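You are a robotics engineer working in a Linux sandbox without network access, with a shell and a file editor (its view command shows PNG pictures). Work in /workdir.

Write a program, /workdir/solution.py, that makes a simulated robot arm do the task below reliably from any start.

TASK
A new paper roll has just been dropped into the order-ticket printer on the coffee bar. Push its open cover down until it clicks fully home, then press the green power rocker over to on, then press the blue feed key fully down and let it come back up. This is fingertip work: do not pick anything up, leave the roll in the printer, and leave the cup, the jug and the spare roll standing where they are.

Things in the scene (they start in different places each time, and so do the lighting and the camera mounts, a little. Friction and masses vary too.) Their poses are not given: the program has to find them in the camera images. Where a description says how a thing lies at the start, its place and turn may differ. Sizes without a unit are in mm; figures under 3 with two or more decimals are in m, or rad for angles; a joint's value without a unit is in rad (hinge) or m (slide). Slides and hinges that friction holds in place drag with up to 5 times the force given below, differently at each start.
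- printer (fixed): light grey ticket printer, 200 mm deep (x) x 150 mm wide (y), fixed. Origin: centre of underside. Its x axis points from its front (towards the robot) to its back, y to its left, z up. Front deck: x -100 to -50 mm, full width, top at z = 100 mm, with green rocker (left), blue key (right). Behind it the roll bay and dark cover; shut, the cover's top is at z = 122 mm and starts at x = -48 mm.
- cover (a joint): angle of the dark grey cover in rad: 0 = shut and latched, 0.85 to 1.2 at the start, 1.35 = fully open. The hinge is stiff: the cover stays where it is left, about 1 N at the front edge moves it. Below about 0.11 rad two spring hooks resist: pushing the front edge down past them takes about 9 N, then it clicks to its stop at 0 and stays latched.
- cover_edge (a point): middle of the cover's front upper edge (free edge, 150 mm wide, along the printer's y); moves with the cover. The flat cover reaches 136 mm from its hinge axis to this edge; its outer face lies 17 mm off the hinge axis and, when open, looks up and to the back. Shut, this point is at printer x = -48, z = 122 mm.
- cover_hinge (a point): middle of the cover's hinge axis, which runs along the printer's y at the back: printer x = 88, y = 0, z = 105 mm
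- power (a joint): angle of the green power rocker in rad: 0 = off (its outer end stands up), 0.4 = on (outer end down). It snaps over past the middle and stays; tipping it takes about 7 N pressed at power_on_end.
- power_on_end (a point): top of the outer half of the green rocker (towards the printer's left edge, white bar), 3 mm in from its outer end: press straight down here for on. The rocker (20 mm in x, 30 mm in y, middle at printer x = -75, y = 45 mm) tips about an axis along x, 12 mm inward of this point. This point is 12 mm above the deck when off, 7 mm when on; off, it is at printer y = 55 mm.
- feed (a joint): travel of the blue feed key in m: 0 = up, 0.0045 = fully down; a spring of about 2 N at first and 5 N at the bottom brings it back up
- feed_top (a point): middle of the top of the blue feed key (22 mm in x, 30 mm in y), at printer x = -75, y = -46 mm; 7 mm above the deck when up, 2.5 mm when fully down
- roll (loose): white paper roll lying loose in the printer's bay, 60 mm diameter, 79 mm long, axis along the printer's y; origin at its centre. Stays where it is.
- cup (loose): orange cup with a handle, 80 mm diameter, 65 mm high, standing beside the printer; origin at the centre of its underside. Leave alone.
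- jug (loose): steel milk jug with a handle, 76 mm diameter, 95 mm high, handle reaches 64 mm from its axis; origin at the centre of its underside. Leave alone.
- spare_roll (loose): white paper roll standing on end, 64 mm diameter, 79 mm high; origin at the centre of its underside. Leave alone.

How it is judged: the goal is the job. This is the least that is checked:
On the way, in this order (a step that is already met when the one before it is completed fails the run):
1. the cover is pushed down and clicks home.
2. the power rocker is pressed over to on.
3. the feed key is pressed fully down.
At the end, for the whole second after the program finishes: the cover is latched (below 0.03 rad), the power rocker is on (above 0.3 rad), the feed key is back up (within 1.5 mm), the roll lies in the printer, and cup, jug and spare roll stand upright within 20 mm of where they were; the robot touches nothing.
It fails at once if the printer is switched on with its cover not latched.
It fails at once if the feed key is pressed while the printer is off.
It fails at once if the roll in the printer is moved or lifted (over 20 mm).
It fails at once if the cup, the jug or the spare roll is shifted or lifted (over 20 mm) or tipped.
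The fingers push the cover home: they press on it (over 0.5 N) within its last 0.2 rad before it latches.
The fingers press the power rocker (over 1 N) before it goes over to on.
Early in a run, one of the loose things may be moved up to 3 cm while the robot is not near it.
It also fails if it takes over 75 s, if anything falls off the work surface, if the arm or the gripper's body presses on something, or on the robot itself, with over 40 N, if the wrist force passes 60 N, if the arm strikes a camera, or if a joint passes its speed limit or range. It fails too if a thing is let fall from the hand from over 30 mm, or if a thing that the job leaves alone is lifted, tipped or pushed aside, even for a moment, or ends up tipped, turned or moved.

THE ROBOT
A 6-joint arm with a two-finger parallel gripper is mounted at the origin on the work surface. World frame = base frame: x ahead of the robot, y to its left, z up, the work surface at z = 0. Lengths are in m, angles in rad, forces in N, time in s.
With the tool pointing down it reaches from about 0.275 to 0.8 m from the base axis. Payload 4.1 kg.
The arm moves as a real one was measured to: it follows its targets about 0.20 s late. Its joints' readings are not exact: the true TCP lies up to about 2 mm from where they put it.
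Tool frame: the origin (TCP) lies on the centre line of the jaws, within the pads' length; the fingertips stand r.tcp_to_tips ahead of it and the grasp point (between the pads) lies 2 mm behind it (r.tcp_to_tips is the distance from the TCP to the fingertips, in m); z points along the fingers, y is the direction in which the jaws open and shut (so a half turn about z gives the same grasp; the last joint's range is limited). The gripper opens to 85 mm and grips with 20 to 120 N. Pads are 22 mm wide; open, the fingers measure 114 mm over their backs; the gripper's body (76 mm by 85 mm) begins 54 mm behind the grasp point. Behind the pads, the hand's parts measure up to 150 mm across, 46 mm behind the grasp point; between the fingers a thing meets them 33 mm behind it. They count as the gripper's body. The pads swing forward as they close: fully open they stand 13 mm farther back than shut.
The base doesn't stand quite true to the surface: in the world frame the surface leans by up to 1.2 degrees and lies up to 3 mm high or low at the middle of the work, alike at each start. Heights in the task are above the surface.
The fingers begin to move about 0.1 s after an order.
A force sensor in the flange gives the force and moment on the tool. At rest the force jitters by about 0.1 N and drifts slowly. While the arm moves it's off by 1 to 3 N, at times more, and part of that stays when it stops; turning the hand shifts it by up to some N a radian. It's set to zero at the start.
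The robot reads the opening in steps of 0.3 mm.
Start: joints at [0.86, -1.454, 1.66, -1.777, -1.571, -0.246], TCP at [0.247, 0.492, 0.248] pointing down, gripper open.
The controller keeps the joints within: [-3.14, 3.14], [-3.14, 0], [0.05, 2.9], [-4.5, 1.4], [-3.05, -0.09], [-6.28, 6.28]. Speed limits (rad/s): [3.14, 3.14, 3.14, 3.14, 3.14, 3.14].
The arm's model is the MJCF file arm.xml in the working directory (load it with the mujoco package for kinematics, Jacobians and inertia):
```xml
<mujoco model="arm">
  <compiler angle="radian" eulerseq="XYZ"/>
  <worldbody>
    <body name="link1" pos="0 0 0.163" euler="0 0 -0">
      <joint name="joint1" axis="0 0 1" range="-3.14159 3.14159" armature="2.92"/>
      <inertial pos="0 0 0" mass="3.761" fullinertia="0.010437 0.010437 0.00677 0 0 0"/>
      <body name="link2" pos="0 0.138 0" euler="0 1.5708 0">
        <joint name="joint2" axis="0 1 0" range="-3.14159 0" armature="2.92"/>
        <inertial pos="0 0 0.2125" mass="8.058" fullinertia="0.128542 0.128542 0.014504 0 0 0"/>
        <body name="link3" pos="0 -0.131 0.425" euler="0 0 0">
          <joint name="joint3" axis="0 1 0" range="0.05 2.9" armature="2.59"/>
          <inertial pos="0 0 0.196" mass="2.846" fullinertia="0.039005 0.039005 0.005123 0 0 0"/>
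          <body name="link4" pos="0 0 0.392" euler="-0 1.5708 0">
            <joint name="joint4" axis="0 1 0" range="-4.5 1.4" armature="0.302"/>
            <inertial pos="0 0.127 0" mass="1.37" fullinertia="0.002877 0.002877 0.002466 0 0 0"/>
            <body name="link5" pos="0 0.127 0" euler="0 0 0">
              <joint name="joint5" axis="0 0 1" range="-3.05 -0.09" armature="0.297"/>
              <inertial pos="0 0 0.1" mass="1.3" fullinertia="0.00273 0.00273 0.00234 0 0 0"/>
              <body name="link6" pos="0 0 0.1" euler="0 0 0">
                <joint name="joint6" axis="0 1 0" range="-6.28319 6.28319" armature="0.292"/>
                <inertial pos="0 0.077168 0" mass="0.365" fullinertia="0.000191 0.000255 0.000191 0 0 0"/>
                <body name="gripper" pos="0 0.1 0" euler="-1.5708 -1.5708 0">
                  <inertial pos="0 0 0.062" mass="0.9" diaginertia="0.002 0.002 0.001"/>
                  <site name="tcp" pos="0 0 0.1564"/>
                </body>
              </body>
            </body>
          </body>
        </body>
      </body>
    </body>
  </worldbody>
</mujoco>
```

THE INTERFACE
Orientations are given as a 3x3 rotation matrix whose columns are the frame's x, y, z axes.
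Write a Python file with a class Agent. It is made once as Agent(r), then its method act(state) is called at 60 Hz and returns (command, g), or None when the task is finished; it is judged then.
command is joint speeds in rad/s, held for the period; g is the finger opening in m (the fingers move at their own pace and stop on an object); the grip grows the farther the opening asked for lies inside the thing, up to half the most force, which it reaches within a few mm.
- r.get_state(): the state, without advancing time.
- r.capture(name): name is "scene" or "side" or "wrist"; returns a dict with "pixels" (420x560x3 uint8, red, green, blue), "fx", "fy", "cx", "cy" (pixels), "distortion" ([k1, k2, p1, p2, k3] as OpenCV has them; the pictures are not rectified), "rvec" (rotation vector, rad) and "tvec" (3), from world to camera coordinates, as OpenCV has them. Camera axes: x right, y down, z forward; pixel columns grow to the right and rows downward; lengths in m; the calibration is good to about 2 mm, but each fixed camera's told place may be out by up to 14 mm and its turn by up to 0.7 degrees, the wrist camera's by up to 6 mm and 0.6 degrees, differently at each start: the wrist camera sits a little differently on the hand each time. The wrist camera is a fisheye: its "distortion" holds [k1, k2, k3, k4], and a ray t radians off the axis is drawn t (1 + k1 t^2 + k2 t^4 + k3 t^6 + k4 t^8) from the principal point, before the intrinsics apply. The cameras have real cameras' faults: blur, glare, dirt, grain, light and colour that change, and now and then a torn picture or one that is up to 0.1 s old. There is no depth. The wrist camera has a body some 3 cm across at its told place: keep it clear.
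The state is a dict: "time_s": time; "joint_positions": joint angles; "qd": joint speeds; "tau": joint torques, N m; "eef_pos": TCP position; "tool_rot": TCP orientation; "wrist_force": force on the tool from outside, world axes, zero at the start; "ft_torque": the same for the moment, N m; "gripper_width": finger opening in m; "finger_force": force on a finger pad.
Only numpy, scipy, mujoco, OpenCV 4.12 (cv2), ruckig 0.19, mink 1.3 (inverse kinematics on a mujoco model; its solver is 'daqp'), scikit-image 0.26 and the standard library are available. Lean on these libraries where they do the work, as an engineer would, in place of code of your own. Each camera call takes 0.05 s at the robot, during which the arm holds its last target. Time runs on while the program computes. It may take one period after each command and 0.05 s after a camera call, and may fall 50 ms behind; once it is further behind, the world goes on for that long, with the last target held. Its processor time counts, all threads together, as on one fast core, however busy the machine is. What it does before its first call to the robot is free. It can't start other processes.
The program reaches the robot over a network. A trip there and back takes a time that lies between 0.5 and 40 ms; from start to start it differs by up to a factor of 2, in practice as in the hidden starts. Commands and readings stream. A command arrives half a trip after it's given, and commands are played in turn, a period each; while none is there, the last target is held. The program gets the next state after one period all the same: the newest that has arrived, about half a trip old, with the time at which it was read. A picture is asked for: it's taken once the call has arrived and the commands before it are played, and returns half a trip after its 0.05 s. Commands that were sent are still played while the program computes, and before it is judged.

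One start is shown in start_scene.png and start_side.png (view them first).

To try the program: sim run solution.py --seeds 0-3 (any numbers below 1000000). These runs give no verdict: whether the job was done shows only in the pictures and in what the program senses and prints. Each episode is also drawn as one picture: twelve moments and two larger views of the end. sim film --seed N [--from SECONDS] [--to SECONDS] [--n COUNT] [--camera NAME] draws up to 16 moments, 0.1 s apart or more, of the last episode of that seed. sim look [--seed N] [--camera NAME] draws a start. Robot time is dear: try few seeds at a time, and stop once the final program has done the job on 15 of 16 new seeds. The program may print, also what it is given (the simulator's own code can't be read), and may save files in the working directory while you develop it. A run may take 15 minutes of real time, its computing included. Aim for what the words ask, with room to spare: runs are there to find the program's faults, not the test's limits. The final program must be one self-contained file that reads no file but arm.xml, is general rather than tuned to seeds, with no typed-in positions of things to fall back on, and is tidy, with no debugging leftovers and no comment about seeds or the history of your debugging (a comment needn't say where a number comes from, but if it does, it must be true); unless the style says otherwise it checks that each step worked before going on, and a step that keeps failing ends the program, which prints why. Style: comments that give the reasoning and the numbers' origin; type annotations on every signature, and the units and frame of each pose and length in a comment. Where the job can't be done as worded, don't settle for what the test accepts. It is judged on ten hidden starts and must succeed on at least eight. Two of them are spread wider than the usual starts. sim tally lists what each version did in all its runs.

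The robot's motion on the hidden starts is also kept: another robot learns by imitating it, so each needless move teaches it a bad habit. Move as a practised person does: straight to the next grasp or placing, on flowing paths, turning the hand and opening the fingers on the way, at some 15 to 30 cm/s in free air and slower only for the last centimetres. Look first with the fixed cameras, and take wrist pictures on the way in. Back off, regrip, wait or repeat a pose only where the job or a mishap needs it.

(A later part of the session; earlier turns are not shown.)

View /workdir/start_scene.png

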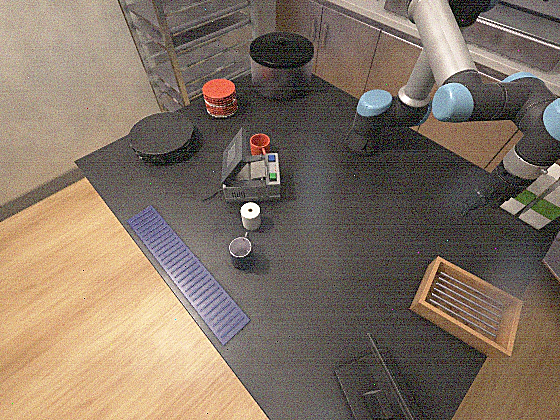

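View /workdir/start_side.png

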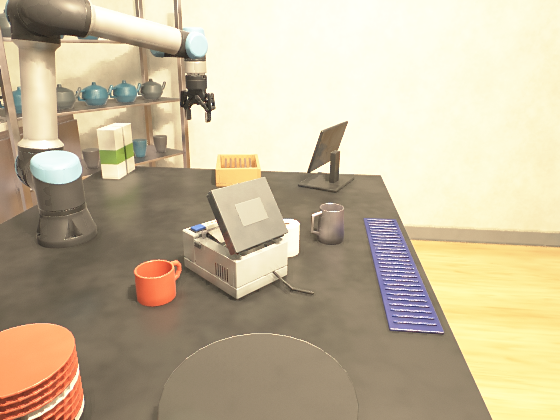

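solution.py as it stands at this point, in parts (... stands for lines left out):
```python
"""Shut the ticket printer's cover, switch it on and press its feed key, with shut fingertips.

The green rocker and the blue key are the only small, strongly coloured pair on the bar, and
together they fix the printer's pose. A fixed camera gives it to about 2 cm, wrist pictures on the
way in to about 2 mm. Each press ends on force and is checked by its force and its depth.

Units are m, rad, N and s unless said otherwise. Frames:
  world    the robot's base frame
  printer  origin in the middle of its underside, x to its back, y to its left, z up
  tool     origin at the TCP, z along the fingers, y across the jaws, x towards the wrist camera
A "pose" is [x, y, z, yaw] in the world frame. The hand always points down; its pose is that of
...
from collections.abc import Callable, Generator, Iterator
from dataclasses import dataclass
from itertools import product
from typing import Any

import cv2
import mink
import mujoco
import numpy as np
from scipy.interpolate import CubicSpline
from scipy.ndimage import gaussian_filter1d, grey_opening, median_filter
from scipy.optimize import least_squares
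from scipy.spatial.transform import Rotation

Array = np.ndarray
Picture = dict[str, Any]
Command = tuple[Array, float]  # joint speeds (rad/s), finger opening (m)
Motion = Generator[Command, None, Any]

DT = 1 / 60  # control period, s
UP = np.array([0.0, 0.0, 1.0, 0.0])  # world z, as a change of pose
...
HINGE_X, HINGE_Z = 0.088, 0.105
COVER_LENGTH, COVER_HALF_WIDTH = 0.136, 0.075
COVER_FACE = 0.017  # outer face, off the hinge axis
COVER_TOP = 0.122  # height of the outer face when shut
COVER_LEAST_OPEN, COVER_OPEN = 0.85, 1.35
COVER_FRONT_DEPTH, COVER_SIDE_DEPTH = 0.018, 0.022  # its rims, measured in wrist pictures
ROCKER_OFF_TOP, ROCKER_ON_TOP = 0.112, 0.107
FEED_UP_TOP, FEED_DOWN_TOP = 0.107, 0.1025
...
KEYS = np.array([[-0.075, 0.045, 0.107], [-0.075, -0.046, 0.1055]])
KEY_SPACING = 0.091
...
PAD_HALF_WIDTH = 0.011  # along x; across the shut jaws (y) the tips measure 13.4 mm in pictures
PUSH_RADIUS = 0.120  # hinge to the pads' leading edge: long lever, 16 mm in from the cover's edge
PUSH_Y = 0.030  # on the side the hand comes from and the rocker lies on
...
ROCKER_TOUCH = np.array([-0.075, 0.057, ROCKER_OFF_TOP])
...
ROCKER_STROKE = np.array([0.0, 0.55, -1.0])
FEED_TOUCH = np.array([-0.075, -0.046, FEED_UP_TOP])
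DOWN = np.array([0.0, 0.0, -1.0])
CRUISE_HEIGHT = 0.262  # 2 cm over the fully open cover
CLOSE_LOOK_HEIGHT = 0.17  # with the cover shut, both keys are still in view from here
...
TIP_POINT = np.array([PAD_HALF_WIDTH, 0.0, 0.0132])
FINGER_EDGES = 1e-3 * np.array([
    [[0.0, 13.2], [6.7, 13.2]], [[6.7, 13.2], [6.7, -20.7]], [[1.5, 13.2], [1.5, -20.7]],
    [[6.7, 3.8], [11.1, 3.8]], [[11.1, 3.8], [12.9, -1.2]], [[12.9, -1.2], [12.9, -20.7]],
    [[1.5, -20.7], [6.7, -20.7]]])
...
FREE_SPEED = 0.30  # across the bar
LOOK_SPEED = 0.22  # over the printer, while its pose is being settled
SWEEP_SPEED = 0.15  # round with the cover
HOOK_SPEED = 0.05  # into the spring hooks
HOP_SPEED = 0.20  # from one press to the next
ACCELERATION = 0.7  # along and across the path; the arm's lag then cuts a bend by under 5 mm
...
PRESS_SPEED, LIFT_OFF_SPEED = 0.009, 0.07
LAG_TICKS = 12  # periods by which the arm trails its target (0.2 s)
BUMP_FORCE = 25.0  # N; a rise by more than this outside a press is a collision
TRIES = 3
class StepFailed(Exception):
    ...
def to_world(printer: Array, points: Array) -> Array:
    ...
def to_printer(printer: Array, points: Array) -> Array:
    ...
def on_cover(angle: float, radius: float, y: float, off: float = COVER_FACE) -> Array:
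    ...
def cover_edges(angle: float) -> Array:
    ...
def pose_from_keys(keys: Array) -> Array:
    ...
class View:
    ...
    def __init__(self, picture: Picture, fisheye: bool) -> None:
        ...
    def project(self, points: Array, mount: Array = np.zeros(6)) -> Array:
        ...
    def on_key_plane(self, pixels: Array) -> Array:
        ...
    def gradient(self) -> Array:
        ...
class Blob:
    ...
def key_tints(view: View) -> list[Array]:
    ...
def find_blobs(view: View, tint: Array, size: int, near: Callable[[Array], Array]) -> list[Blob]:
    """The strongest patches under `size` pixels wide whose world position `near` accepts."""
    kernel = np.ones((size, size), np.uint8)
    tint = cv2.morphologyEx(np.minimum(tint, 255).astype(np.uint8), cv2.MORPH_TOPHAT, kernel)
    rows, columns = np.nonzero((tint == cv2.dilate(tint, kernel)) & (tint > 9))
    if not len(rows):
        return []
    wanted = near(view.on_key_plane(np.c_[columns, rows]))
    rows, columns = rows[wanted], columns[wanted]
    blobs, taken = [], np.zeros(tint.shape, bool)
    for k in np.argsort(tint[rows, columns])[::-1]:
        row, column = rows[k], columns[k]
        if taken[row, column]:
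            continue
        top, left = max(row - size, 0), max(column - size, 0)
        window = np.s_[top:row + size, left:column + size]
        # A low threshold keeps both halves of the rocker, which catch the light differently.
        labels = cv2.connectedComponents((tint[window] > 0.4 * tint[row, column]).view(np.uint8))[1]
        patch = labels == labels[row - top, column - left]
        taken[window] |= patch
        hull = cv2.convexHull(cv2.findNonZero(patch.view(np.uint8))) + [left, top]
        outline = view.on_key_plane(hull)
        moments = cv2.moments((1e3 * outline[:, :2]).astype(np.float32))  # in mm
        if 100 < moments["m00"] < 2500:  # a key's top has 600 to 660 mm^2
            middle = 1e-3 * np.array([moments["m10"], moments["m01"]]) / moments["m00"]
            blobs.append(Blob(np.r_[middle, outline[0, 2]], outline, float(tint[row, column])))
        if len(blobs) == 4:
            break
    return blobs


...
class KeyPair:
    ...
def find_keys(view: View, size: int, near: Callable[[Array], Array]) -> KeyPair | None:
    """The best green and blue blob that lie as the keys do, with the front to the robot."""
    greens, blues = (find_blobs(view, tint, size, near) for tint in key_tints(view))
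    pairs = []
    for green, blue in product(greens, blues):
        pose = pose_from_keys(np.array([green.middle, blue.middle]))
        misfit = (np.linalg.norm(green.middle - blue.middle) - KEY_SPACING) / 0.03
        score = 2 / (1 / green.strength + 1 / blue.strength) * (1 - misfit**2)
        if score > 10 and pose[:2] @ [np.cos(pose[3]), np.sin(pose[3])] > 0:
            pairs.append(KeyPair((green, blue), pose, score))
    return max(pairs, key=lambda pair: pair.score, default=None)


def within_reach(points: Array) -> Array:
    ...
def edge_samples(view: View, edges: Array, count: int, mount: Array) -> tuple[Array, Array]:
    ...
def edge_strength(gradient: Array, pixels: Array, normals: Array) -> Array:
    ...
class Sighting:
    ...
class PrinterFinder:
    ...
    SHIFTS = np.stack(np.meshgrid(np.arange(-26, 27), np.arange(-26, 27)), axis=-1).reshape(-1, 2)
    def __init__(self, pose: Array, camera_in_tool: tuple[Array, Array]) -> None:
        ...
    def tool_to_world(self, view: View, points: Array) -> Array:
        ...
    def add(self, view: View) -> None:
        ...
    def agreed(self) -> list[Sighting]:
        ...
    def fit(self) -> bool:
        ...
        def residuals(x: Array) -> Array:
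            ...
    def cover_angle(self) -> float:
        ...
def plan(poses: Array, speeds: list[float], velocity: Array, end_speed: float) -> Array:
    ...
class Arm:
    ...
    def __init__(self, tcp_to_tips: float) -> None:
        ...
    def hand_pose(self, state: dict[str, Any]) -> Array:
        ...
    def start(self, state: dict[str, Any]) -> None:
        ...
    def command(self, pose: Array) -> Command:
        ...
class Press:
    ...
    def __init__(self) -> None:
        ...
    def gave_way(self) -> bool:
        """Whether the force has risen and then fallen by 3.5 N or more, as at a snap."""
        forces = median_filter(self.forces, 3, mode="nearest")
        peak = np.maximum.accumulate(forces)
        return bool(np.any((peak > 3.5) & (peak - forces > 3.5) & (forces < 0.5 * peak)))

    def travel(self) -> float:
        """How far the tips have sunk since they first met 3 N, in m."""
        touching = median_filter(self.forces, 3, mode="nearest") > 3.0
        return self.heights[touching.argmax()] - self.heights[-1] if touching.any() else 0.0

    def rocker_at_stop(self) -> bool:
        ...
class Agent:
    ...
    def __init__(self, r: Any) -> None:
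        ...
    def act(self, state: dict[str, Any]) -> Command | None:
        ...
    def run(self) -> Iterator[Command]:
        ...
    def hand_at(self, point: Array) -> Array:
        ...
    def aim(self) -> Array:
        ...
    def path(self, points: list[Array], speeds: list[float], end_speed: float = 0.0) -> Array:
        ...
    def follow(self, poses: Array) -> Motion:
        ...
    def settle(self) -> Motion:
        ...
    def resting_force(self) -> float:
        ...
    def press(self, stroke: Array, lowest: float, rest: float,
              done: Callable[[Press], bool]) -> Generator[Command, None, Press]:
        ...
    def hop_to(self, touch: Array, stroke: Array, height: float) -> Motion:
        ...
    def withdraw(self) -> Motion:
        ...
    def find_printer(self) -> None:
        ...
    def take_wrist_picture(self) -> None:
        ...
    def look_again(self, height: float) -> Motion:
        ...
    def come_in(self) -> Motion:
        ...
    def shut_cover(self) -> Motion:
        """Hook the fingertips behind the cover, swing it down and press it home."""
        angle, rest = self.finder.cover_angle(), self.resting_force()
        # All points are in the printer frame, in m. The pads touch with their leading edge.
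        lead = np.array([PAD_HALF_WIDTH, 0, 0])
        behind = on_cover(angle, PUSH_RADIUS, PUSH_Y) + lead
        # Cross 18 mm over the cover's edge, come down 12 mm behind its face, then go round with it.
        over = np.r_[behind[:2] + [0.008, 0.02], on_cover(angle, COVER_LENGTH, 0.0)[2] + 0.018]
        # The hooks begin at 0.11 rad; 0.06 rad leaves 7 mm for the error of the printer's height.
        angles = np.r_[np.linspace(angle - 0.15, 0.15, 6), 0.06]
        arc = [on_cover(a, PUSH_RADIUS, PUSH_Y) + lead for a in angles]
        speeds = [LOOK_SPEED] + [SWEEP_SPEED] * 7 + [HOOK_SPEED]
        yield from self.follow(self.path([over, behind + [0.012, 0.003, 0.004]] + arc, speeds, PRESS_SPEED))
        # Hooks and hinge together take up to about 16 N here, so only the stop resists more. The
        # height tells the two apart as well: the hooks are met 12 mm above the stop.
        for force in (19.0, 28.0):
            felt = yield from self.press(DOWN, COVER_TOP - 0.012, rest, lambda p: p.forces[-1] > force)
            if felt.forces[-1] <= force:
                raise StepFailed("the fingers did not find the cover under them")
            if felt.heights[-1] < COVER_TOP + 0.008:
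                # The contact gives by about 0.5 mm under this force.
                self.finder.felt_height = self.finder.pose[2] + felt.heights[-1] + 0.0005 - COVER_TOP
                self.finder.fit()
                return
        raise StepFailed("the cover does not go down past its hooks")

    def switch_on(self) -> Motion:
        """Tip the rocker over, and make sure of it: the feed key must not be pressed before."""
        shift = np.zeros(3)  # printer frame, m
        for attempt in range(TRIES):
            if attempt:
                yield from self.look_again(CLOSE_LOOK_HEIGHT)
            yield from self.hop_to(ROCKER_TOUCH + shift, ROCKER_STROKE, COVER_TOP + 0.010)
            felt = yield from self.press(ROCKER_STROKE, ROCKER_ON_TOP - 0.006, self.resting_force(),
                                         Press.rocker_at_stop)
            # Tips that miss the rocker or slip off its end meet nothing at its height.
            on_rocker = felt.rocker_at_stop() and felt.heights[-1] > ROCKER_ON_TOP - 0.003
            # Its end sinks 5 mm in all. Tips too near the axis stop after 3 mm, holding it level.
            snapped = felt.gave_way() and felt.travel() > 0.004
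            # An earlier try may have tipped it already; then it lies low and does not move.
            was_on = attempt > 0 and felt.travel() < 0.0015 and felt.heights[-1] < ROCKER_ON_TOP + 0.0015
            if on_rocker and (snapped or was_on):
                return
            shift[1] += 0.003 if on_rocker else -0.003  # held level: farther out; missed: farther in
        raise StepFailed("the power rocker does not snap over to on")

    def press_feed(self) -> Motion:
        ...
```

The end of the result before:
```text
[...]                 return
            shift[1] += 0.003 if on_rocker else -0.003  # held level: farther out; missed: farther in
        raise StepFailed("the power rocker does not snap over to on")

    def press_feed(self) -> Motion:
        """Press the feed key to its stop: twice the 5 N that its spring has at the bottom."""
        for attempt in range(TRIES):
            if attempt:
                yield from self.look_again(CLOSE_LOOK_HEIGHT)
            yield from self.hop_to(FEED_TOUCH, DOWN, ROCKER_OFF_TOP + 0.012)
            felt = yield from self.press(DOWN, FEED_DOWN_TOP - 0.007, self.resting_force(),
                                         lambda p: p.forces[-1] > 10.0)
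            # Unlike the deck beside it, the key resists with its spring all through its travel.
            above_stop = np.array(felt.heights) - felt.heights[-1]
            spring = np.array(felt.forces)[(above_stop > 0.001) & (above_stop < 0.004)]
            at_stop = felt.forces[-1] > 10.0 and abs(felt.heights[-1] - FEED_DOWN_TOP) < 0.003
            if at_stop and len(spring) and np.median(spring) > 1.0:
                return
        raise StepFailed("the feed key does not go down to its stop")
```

```bash
cd /workdir; python - <<'E'
s=open('solution.py').read()
def rep(a,b,n=1):
    global s
    assert s.count(a)==n,a
    s=s.replace(a,b)
rep('from scipy.spatial.transform import Rotation\n','')
rep('grey_opening, median_filter','grey_opening, uniform_filter1d')
rep('median_filter(self.forces, 3, mode="nearest")','uniform_filter1d(self.forces, 3)',2)
rep('''A fixed camera gives it to about 2 cm, wrist pictures on the
way in to about 2 mm. Each''','''A fixed camera gives it to a few cm, wrist pictures on the
way in to about 2 mm. Each''')
rep('''        yield from self.follow(self.path([over, behind + [0.012, 0.003, 0.004]] + arc, speeds, PRESS_SPEED))
''','''        points = [over, behind + [0.012, 0.003, 0.004]] + arc
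        yield from self.follow(self.path(points, speeds, PRESS_SPEED))
''')
rep('''            was_on = attempt > 0 and felt.travel() < 0.0015 and felt.heights[-1] < ROCKER_ON_TOP + 0.0015
            if on_rocker and (snapped or was_on):''','''            lies_low = felt.travel() < 0.0015 and felt.heights[-1] < ROCKER_ON_TOP + 0.0015
            if on_rocker and (snapped or (attempt > 0 and lies_low)):''')
rep('''    tint = cv2.morphologyEx(np.minimum(tint, 255).astype(np.uint8), cv2.MORPH_TOPHAT, kernel)
''','''    # The top-hat takes out wider areas of colour, such as the drip mat and lens flares.
    tint = cv2.morphologyEx(np.minimum(tint, 255).astype(np.uint8), cv2.MORPH_TOPHAT, kernel)
''')
rep('''        if score > 10 and pose''','''        # A dim picture's keys still score 15 to 25, so only the very weakest pairs are dropped.
        if score > 10 and pose''')
open('solution.py','w').write(s)
E
cat solution.py dev/tail.py > dev/inj.py; cat >> dev/inj.py <<'E'
_add=PrinterFinder.add;_n=[0]
def add(s,v):
    _add(s,v);_n[0]+=1
    if _n[0]<=3: s.sightings.clear()
PrinterFinder.add=add
FEED_TOUCH[1]+=0
E
sim run dev/inj.py --seeds 6; python dev/plot.py 1; sim run solution.py --seeds 200-203
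```

View /workdir/data/m.png

```text
seed 6: ran (13.61 s)
  peaks (forces smoothed over 0.04 s; joint_speed as a share of its limit): {'wrist_N': 27.12, 'joint_speed': 0.22}
  printed:
    press 120.1 20.5 True 12.0
    press 107.1 9.9 True 5.2
    press 101.5 11.8 False 3.0
    Done: cover latched, power on, feed key pressed.
    data/r_1799220791666.pkl pose [ 603.8  -84.7   -2.9 -220. ] mount [-1.9 -3.4  0.9  1.6 -0.9  0.1] seen 3 3 ang 1.09
seed 6 drawn, picture: /workdir/pics/film_17_6.png
1 run
data/r_1799220791666.pkl slow ticks [(0, 0.043), (215, 0.052)]
seed 200: ran (10.5 s)
  peaks (forces smoothed over 0.04 s; joint_speed as a share of its limit): {'wrist_N': 25.15, 'joint_speed': 0.19}
  printed:
    Done: cover latched, power on, feed key pressed.
seed 201: ran (10.92 s)
  peaks (forces smoothed over 0.04 s; joint_speed as a share of its limit): {'wrist_N': 27.38, 'joint_speed': 0.18}
  printed:
    Done: cover latched, power on, feed key pressed.
seed 202: ran (10.66 s)
  peaks (forces smoothed over 0.04 s; joint_speed as a share of its limit): {'wrist_N': 27.72, 'joint_speed': 0.19}
  printed:
    Done: cover latched, power on, feed key pressed.
seed 203: ran (10.91 s)
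  peaks (forces smoothed over 0.04 s; joint_speed as a share of its limit): {'wrist_N': 27.44, 'joint_speed': 0.2}
  printed:
    Done: cover latched, power on, feed key pressed.
seed 200 drawn, picture: /workdir/pics/film_21_200.png
seed 201 drawn, picture: /workdir/pics/film_21_201.png
seed 202 drawn, picture: /workdir/pics/film_21_202.png
seed 203 drawn, picture: /workdir/pics/film_21_203.png
4 run
```

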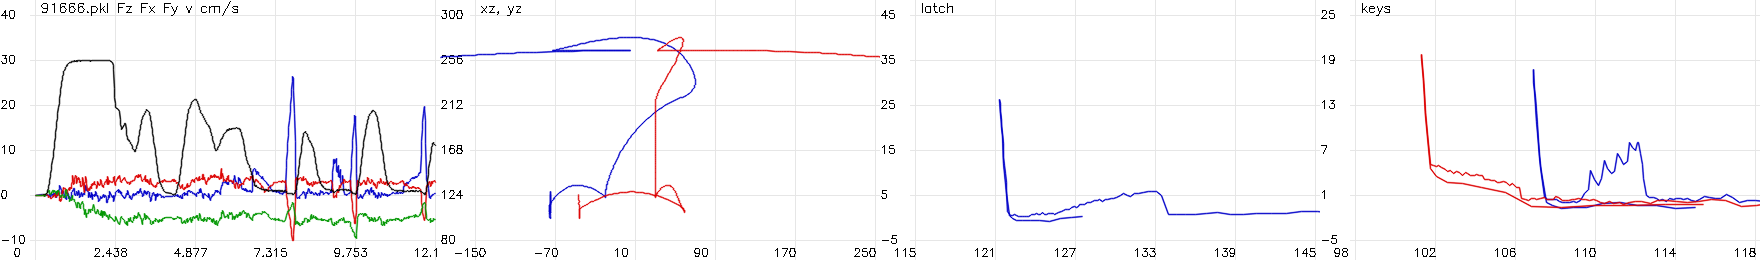

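```bash
cd /workdir; sim run solution.py --seeds 204-209 | grep -v drawn; sim run solution.py --seeds 210-215 | grep -v drawn; sim tally; python -c "
import cv2,glob,numpy as np
F=[glob.glob('pics/film_*_%d.png'%s)[0] for s in range(200,216)]
I=[cv2.imread(f) for f in F]
A=[cv2.resize(i[675+170:675+330,90:400],None,fx=1.5,fy=1.5,interpolation=cv2.INTER_CUBIC) for i in I]
B=[cv2.resize(i[675+150:675+390,730:1040],None,fx=1.5,fy=1.5) for i in I]
for n,X in(('m',A),('m2',B)): cv2.imwrite('data/%s.png'%n,np.vstack([np.hstack(X[k:k+4]) for k in range(0,16,4)]))"
```

View /workdir/data/m.png

View /workdir/data/m2.png

```text
seed 204: ran (10.38 s)
  peaks (forces smoothed over 0.04 s; joint_speed as a share of its limit): {'wrist_N': 24.72, 'joint_speed': 0.26}
  printed:
    Done: cover latched, power on, feed key pressed.
seed 205: ran (10.94 s)
  peaks (forces smoothed over 0.04 s; joint_speed as a share of its limit): {'wrist_N': 27.4, 'joint_speed': 0.2}
  printed:
    Done: cover latched, power on, feed key pressed.
seed 206: ran (10.74 s)
  peaks (forces smoothed over 0.04 s; joint_speed as a share of its limit): {'wrist_N': 26.39, 'joint_speed': 0.18}
  printed:
    Done: cover latched, power on, feed key pressed.
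seed 207: ran (10.5 s)
  peaks (forces smoothed over 0.04 s; joint_speed as a share of its limit): {'wrist_N': 26.33, 'joint_speed': 0.18}
  printed:
    Done: cover latched, power on, feed key pressed.
seed 208: ran (10.82 s)
  peaks (forces smoothed over 0.04 s; joint_speed as a share of its limit): {'wrist_N': 27.79, 'joint_speed': 0.18}
  printed:
    Done: cover latched, power on, feed key pressed.
seed 209: ran (10.8 s)
  peaks (forces smoothed over 0.04 s; joint_speed as a share of its limit): {'wrist_N': 26.03, 'joint_speed': 0.17}
  printed:
    Done: cover latched, power on, feed key pressed.
6 run
seed 210: ran (10.1 s)
  peaks (forces smoothed over 0.04 s; joint_speed as a share of its limit): {'wrist_N': 24.52, 'joint_speed': 0.17}
  printed:
    Done: cover latched, power on, feed key pressed.
seed 211: ran (11.16 s)
  peaks (forces smoothed over 0.04 s; joint_speed as a share of its limit): {'wrist_N': 26.22, 'joint_speed': 0.2}
  printed:
    Done: cover latched, power on, feed key pressed.
seed 212: ran (10.62 s)
  peaks (forces smoothed over 0.04 s; joint_speed as a share of its limit): {'wrist_N': 29.31, 'joint_speed': 0.2}
  printed:
    Done: cover latched, power on, feed key pressed.
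seed 213: ran (10.28 s)
  peaks (forces smoothed over 0.04 s; joint_speed as a share of its limit): {'wrist_N': 27.43, 'joint_speed': 0.17}
  printed:
    Done: cover latched, power on, feed key pressed.
seed 214: ran (10.72 s)
  peaks (forces smoothed over 0.04 s; joint_speed as a share of its limit): {'wrist_N': 24.95, 'joint_speed': 0.19}
  printed:
    Done: cover latched, power on, feed key pressed.
seed 215: ran (11.22 s)
  peaks (forces smoothed over 0.04 s; joint_speed as a share of its limit): {'wrist_N': 27.37, 'joint_speed': 0.19}
  printed:
    Done: cover latched, power on, feed key pressed.
6 run
version 1, dev/grab.py: 2 runs, on seeds 0-1; peak wrist force 0 N, highest fall 0 mm, largest shift of a thing to be left alone 0 mm
version 2, dev/fly.py: 3 runs, on seeds 0-2; peak wrist force 2 N, highest fall 0 mm, largest shift of a thing to be left alone 0 mm
version 3, dev/logged.py: 2 runs, on seeds 0-1; peak wrist force 46 N, highest fall 0 mm, largest shift of a thing to be left alone 0 mm
version 4, dev/logged.py: 4 runs, on seeds 0-3; peak wrist force 27 N, highest fall 0 mm, largest shift of a thing to be left alone 0 mm
version 5, dev/logged.py: 3 runs, on seeds 44,63,97; peak wrist force 28 N, highest fall 0 mm, largest shift of a thing to be left alone 0 mm
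version 6, dev/inj.py: 1 runs, on seeds 4; peak wrist force 31 N, highest fall 0 mm, largest shift of a thing to be left alone 0 mm
version 7, dev/inj.py: 1 runs, on seeds 5; peak wrist force 26 N, highest fall 0 mm, largest shift of a thing to be left alone 0 mm
version 8, dev/inj.py: 1 runs, on seeds 6; peak wrist force 27 N, highest fall 0 mm, largest shift of a thing to be left alone 0 mm
version 9, solution.py as it stands: 16 runs, on seeds 200-215; peak wrist force 29 N, highest fall 0 mm, largest shift of a thing to be left alone 0 mm
```

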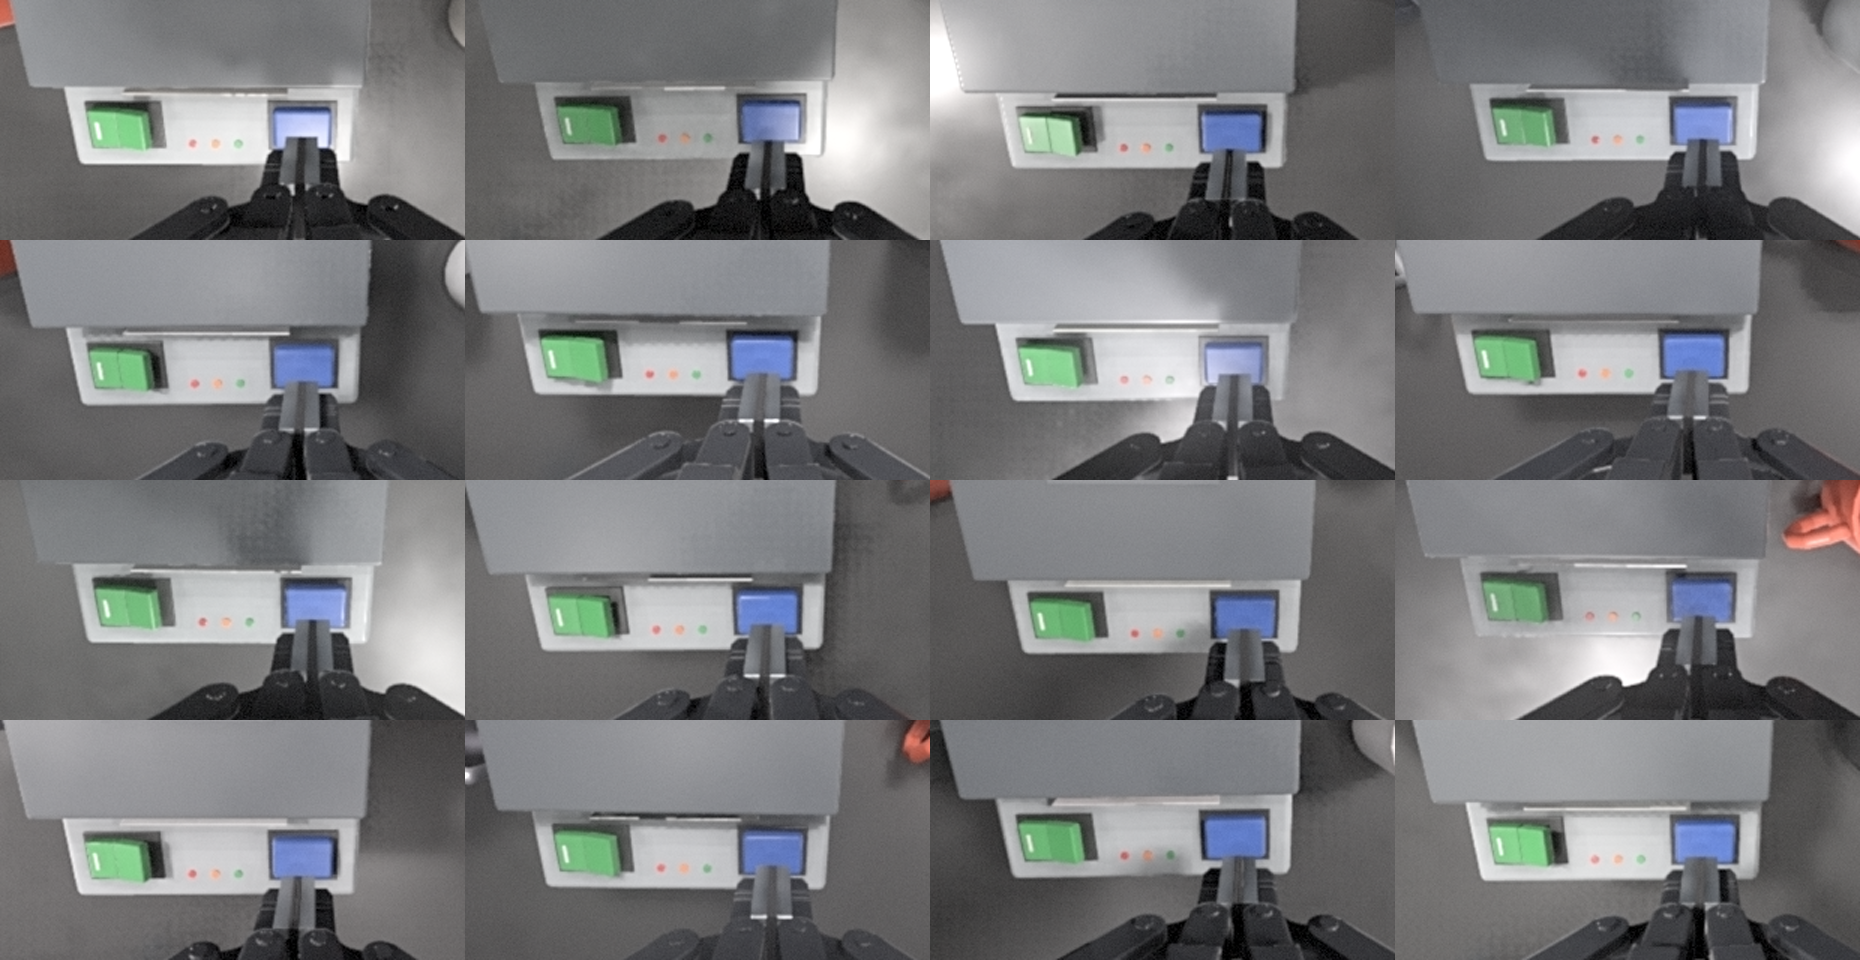

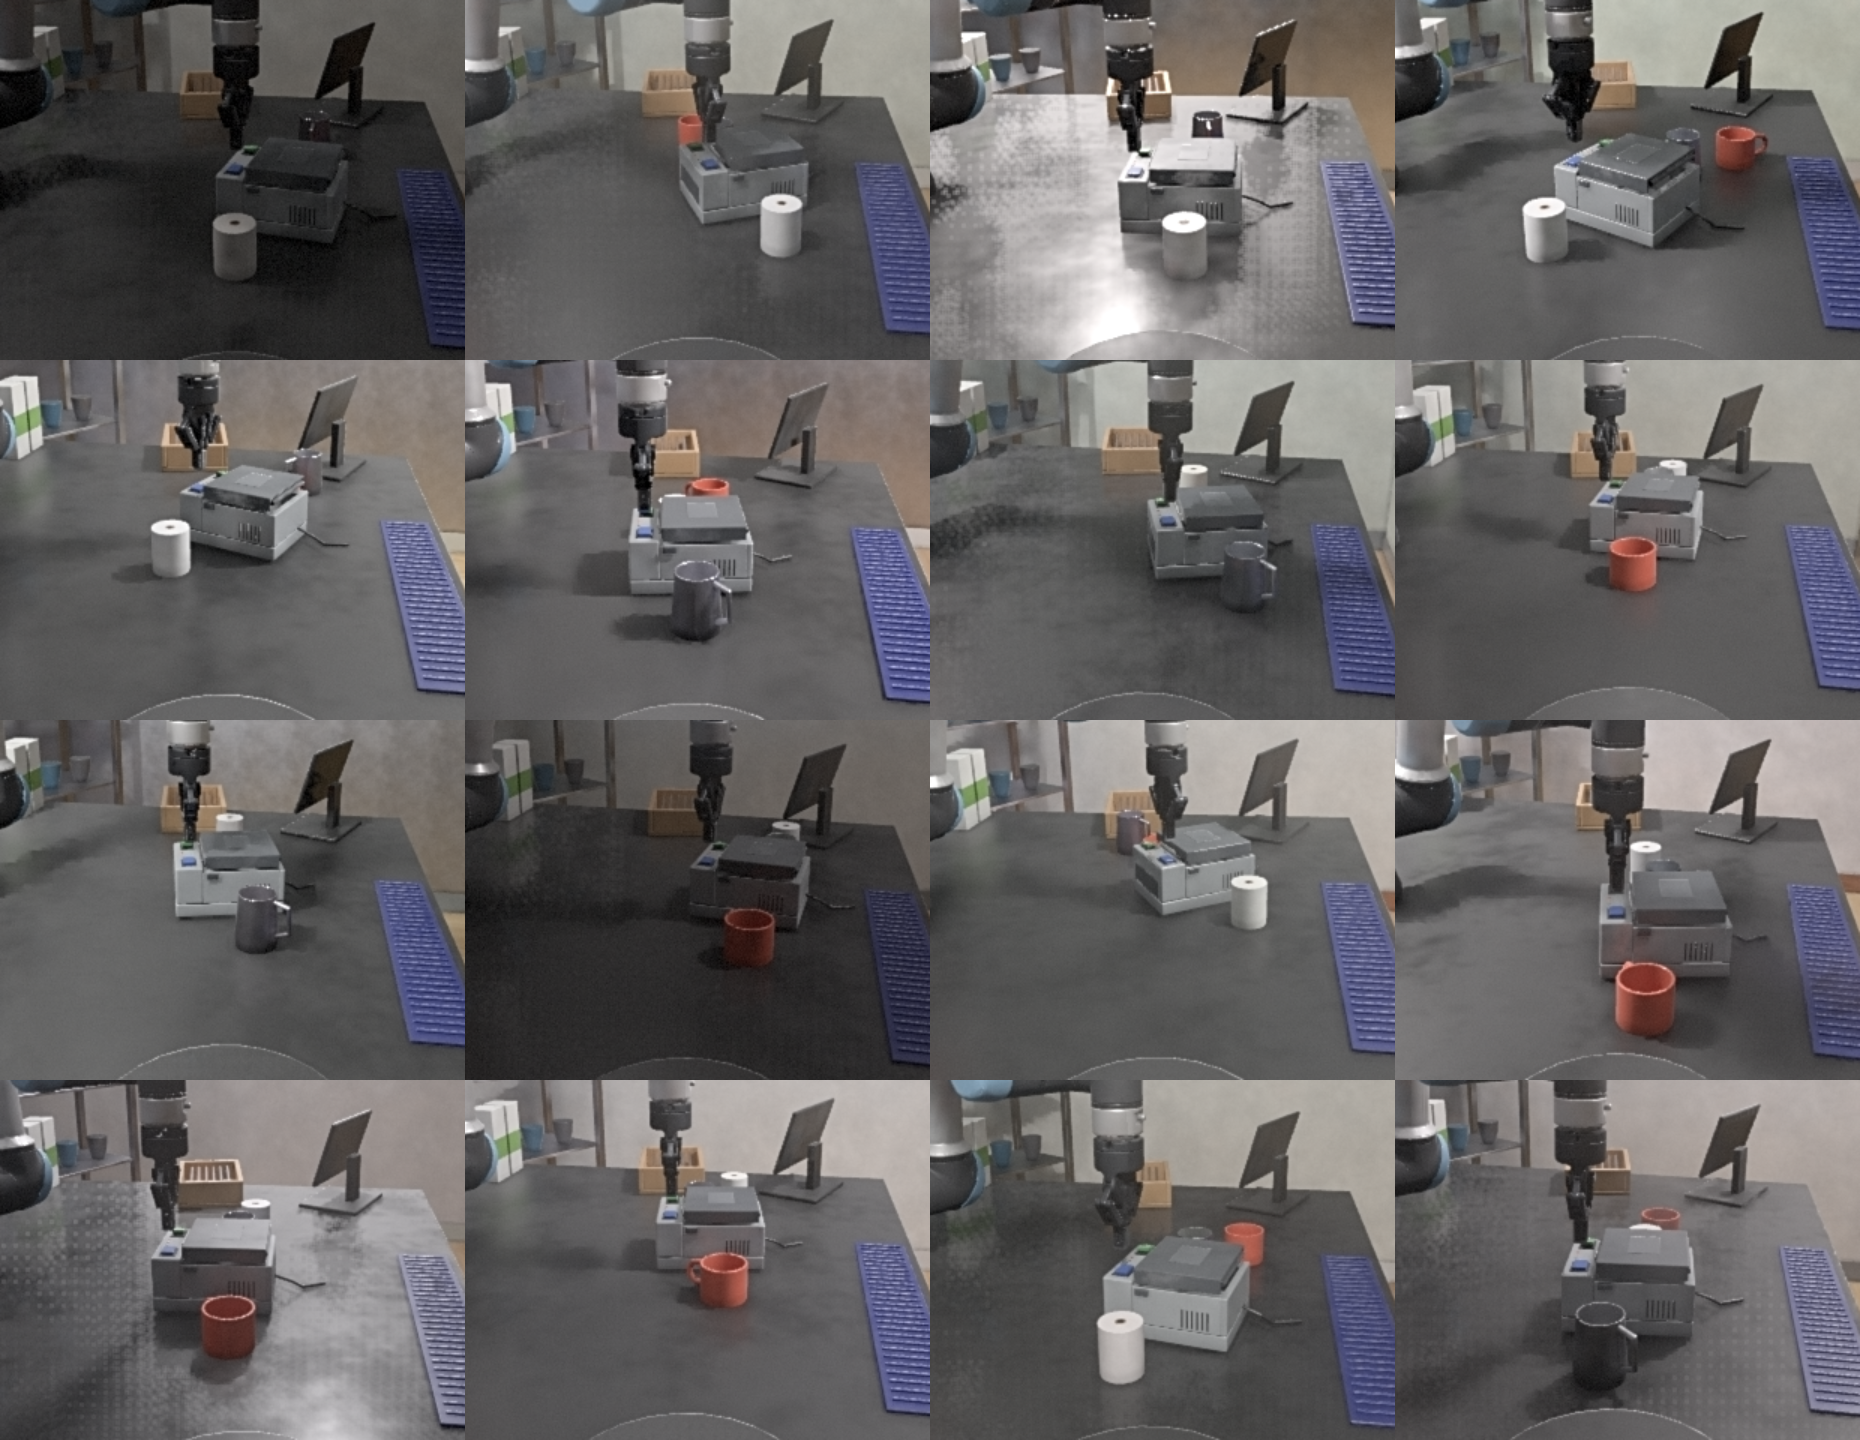

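```bash
cd /workdir; python -c "
import cv2,glob,numpy as np
F=['pics/film_7_1.png','pics/film_11_1.png',glob.glob('pics/film_*_202.png')[0]]
cv2.imwrite('data/m.png',np.hstack([cv2.resize(cv2.imread(f)[675+210:675+300,110:250],None,fx=4,fy=4,interpolation=cv2.INTER_CUBIC) for f in F]))"; grep -n -i "seed\|debug" solution.py
```

View /workdir/data/m.png

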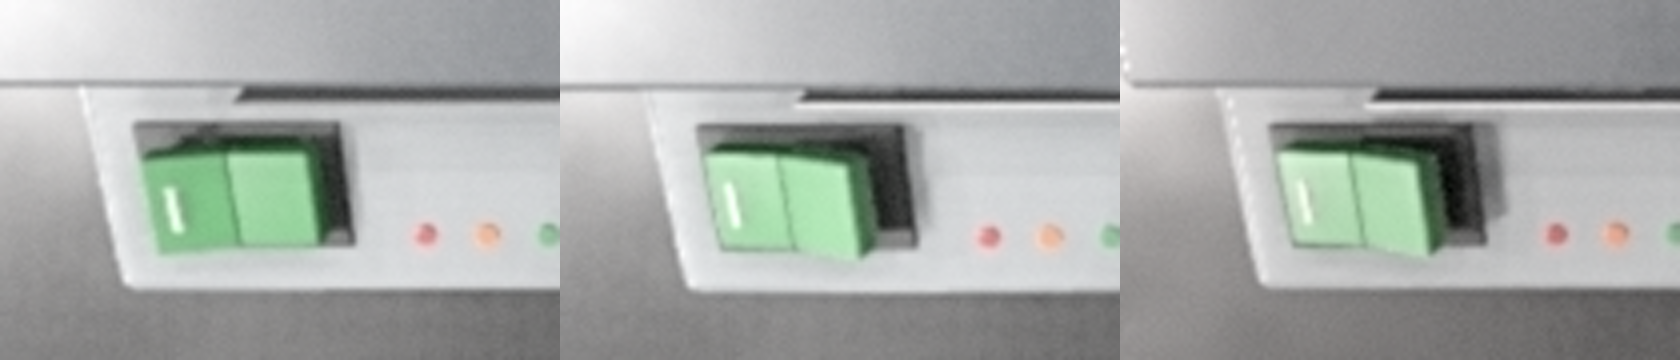

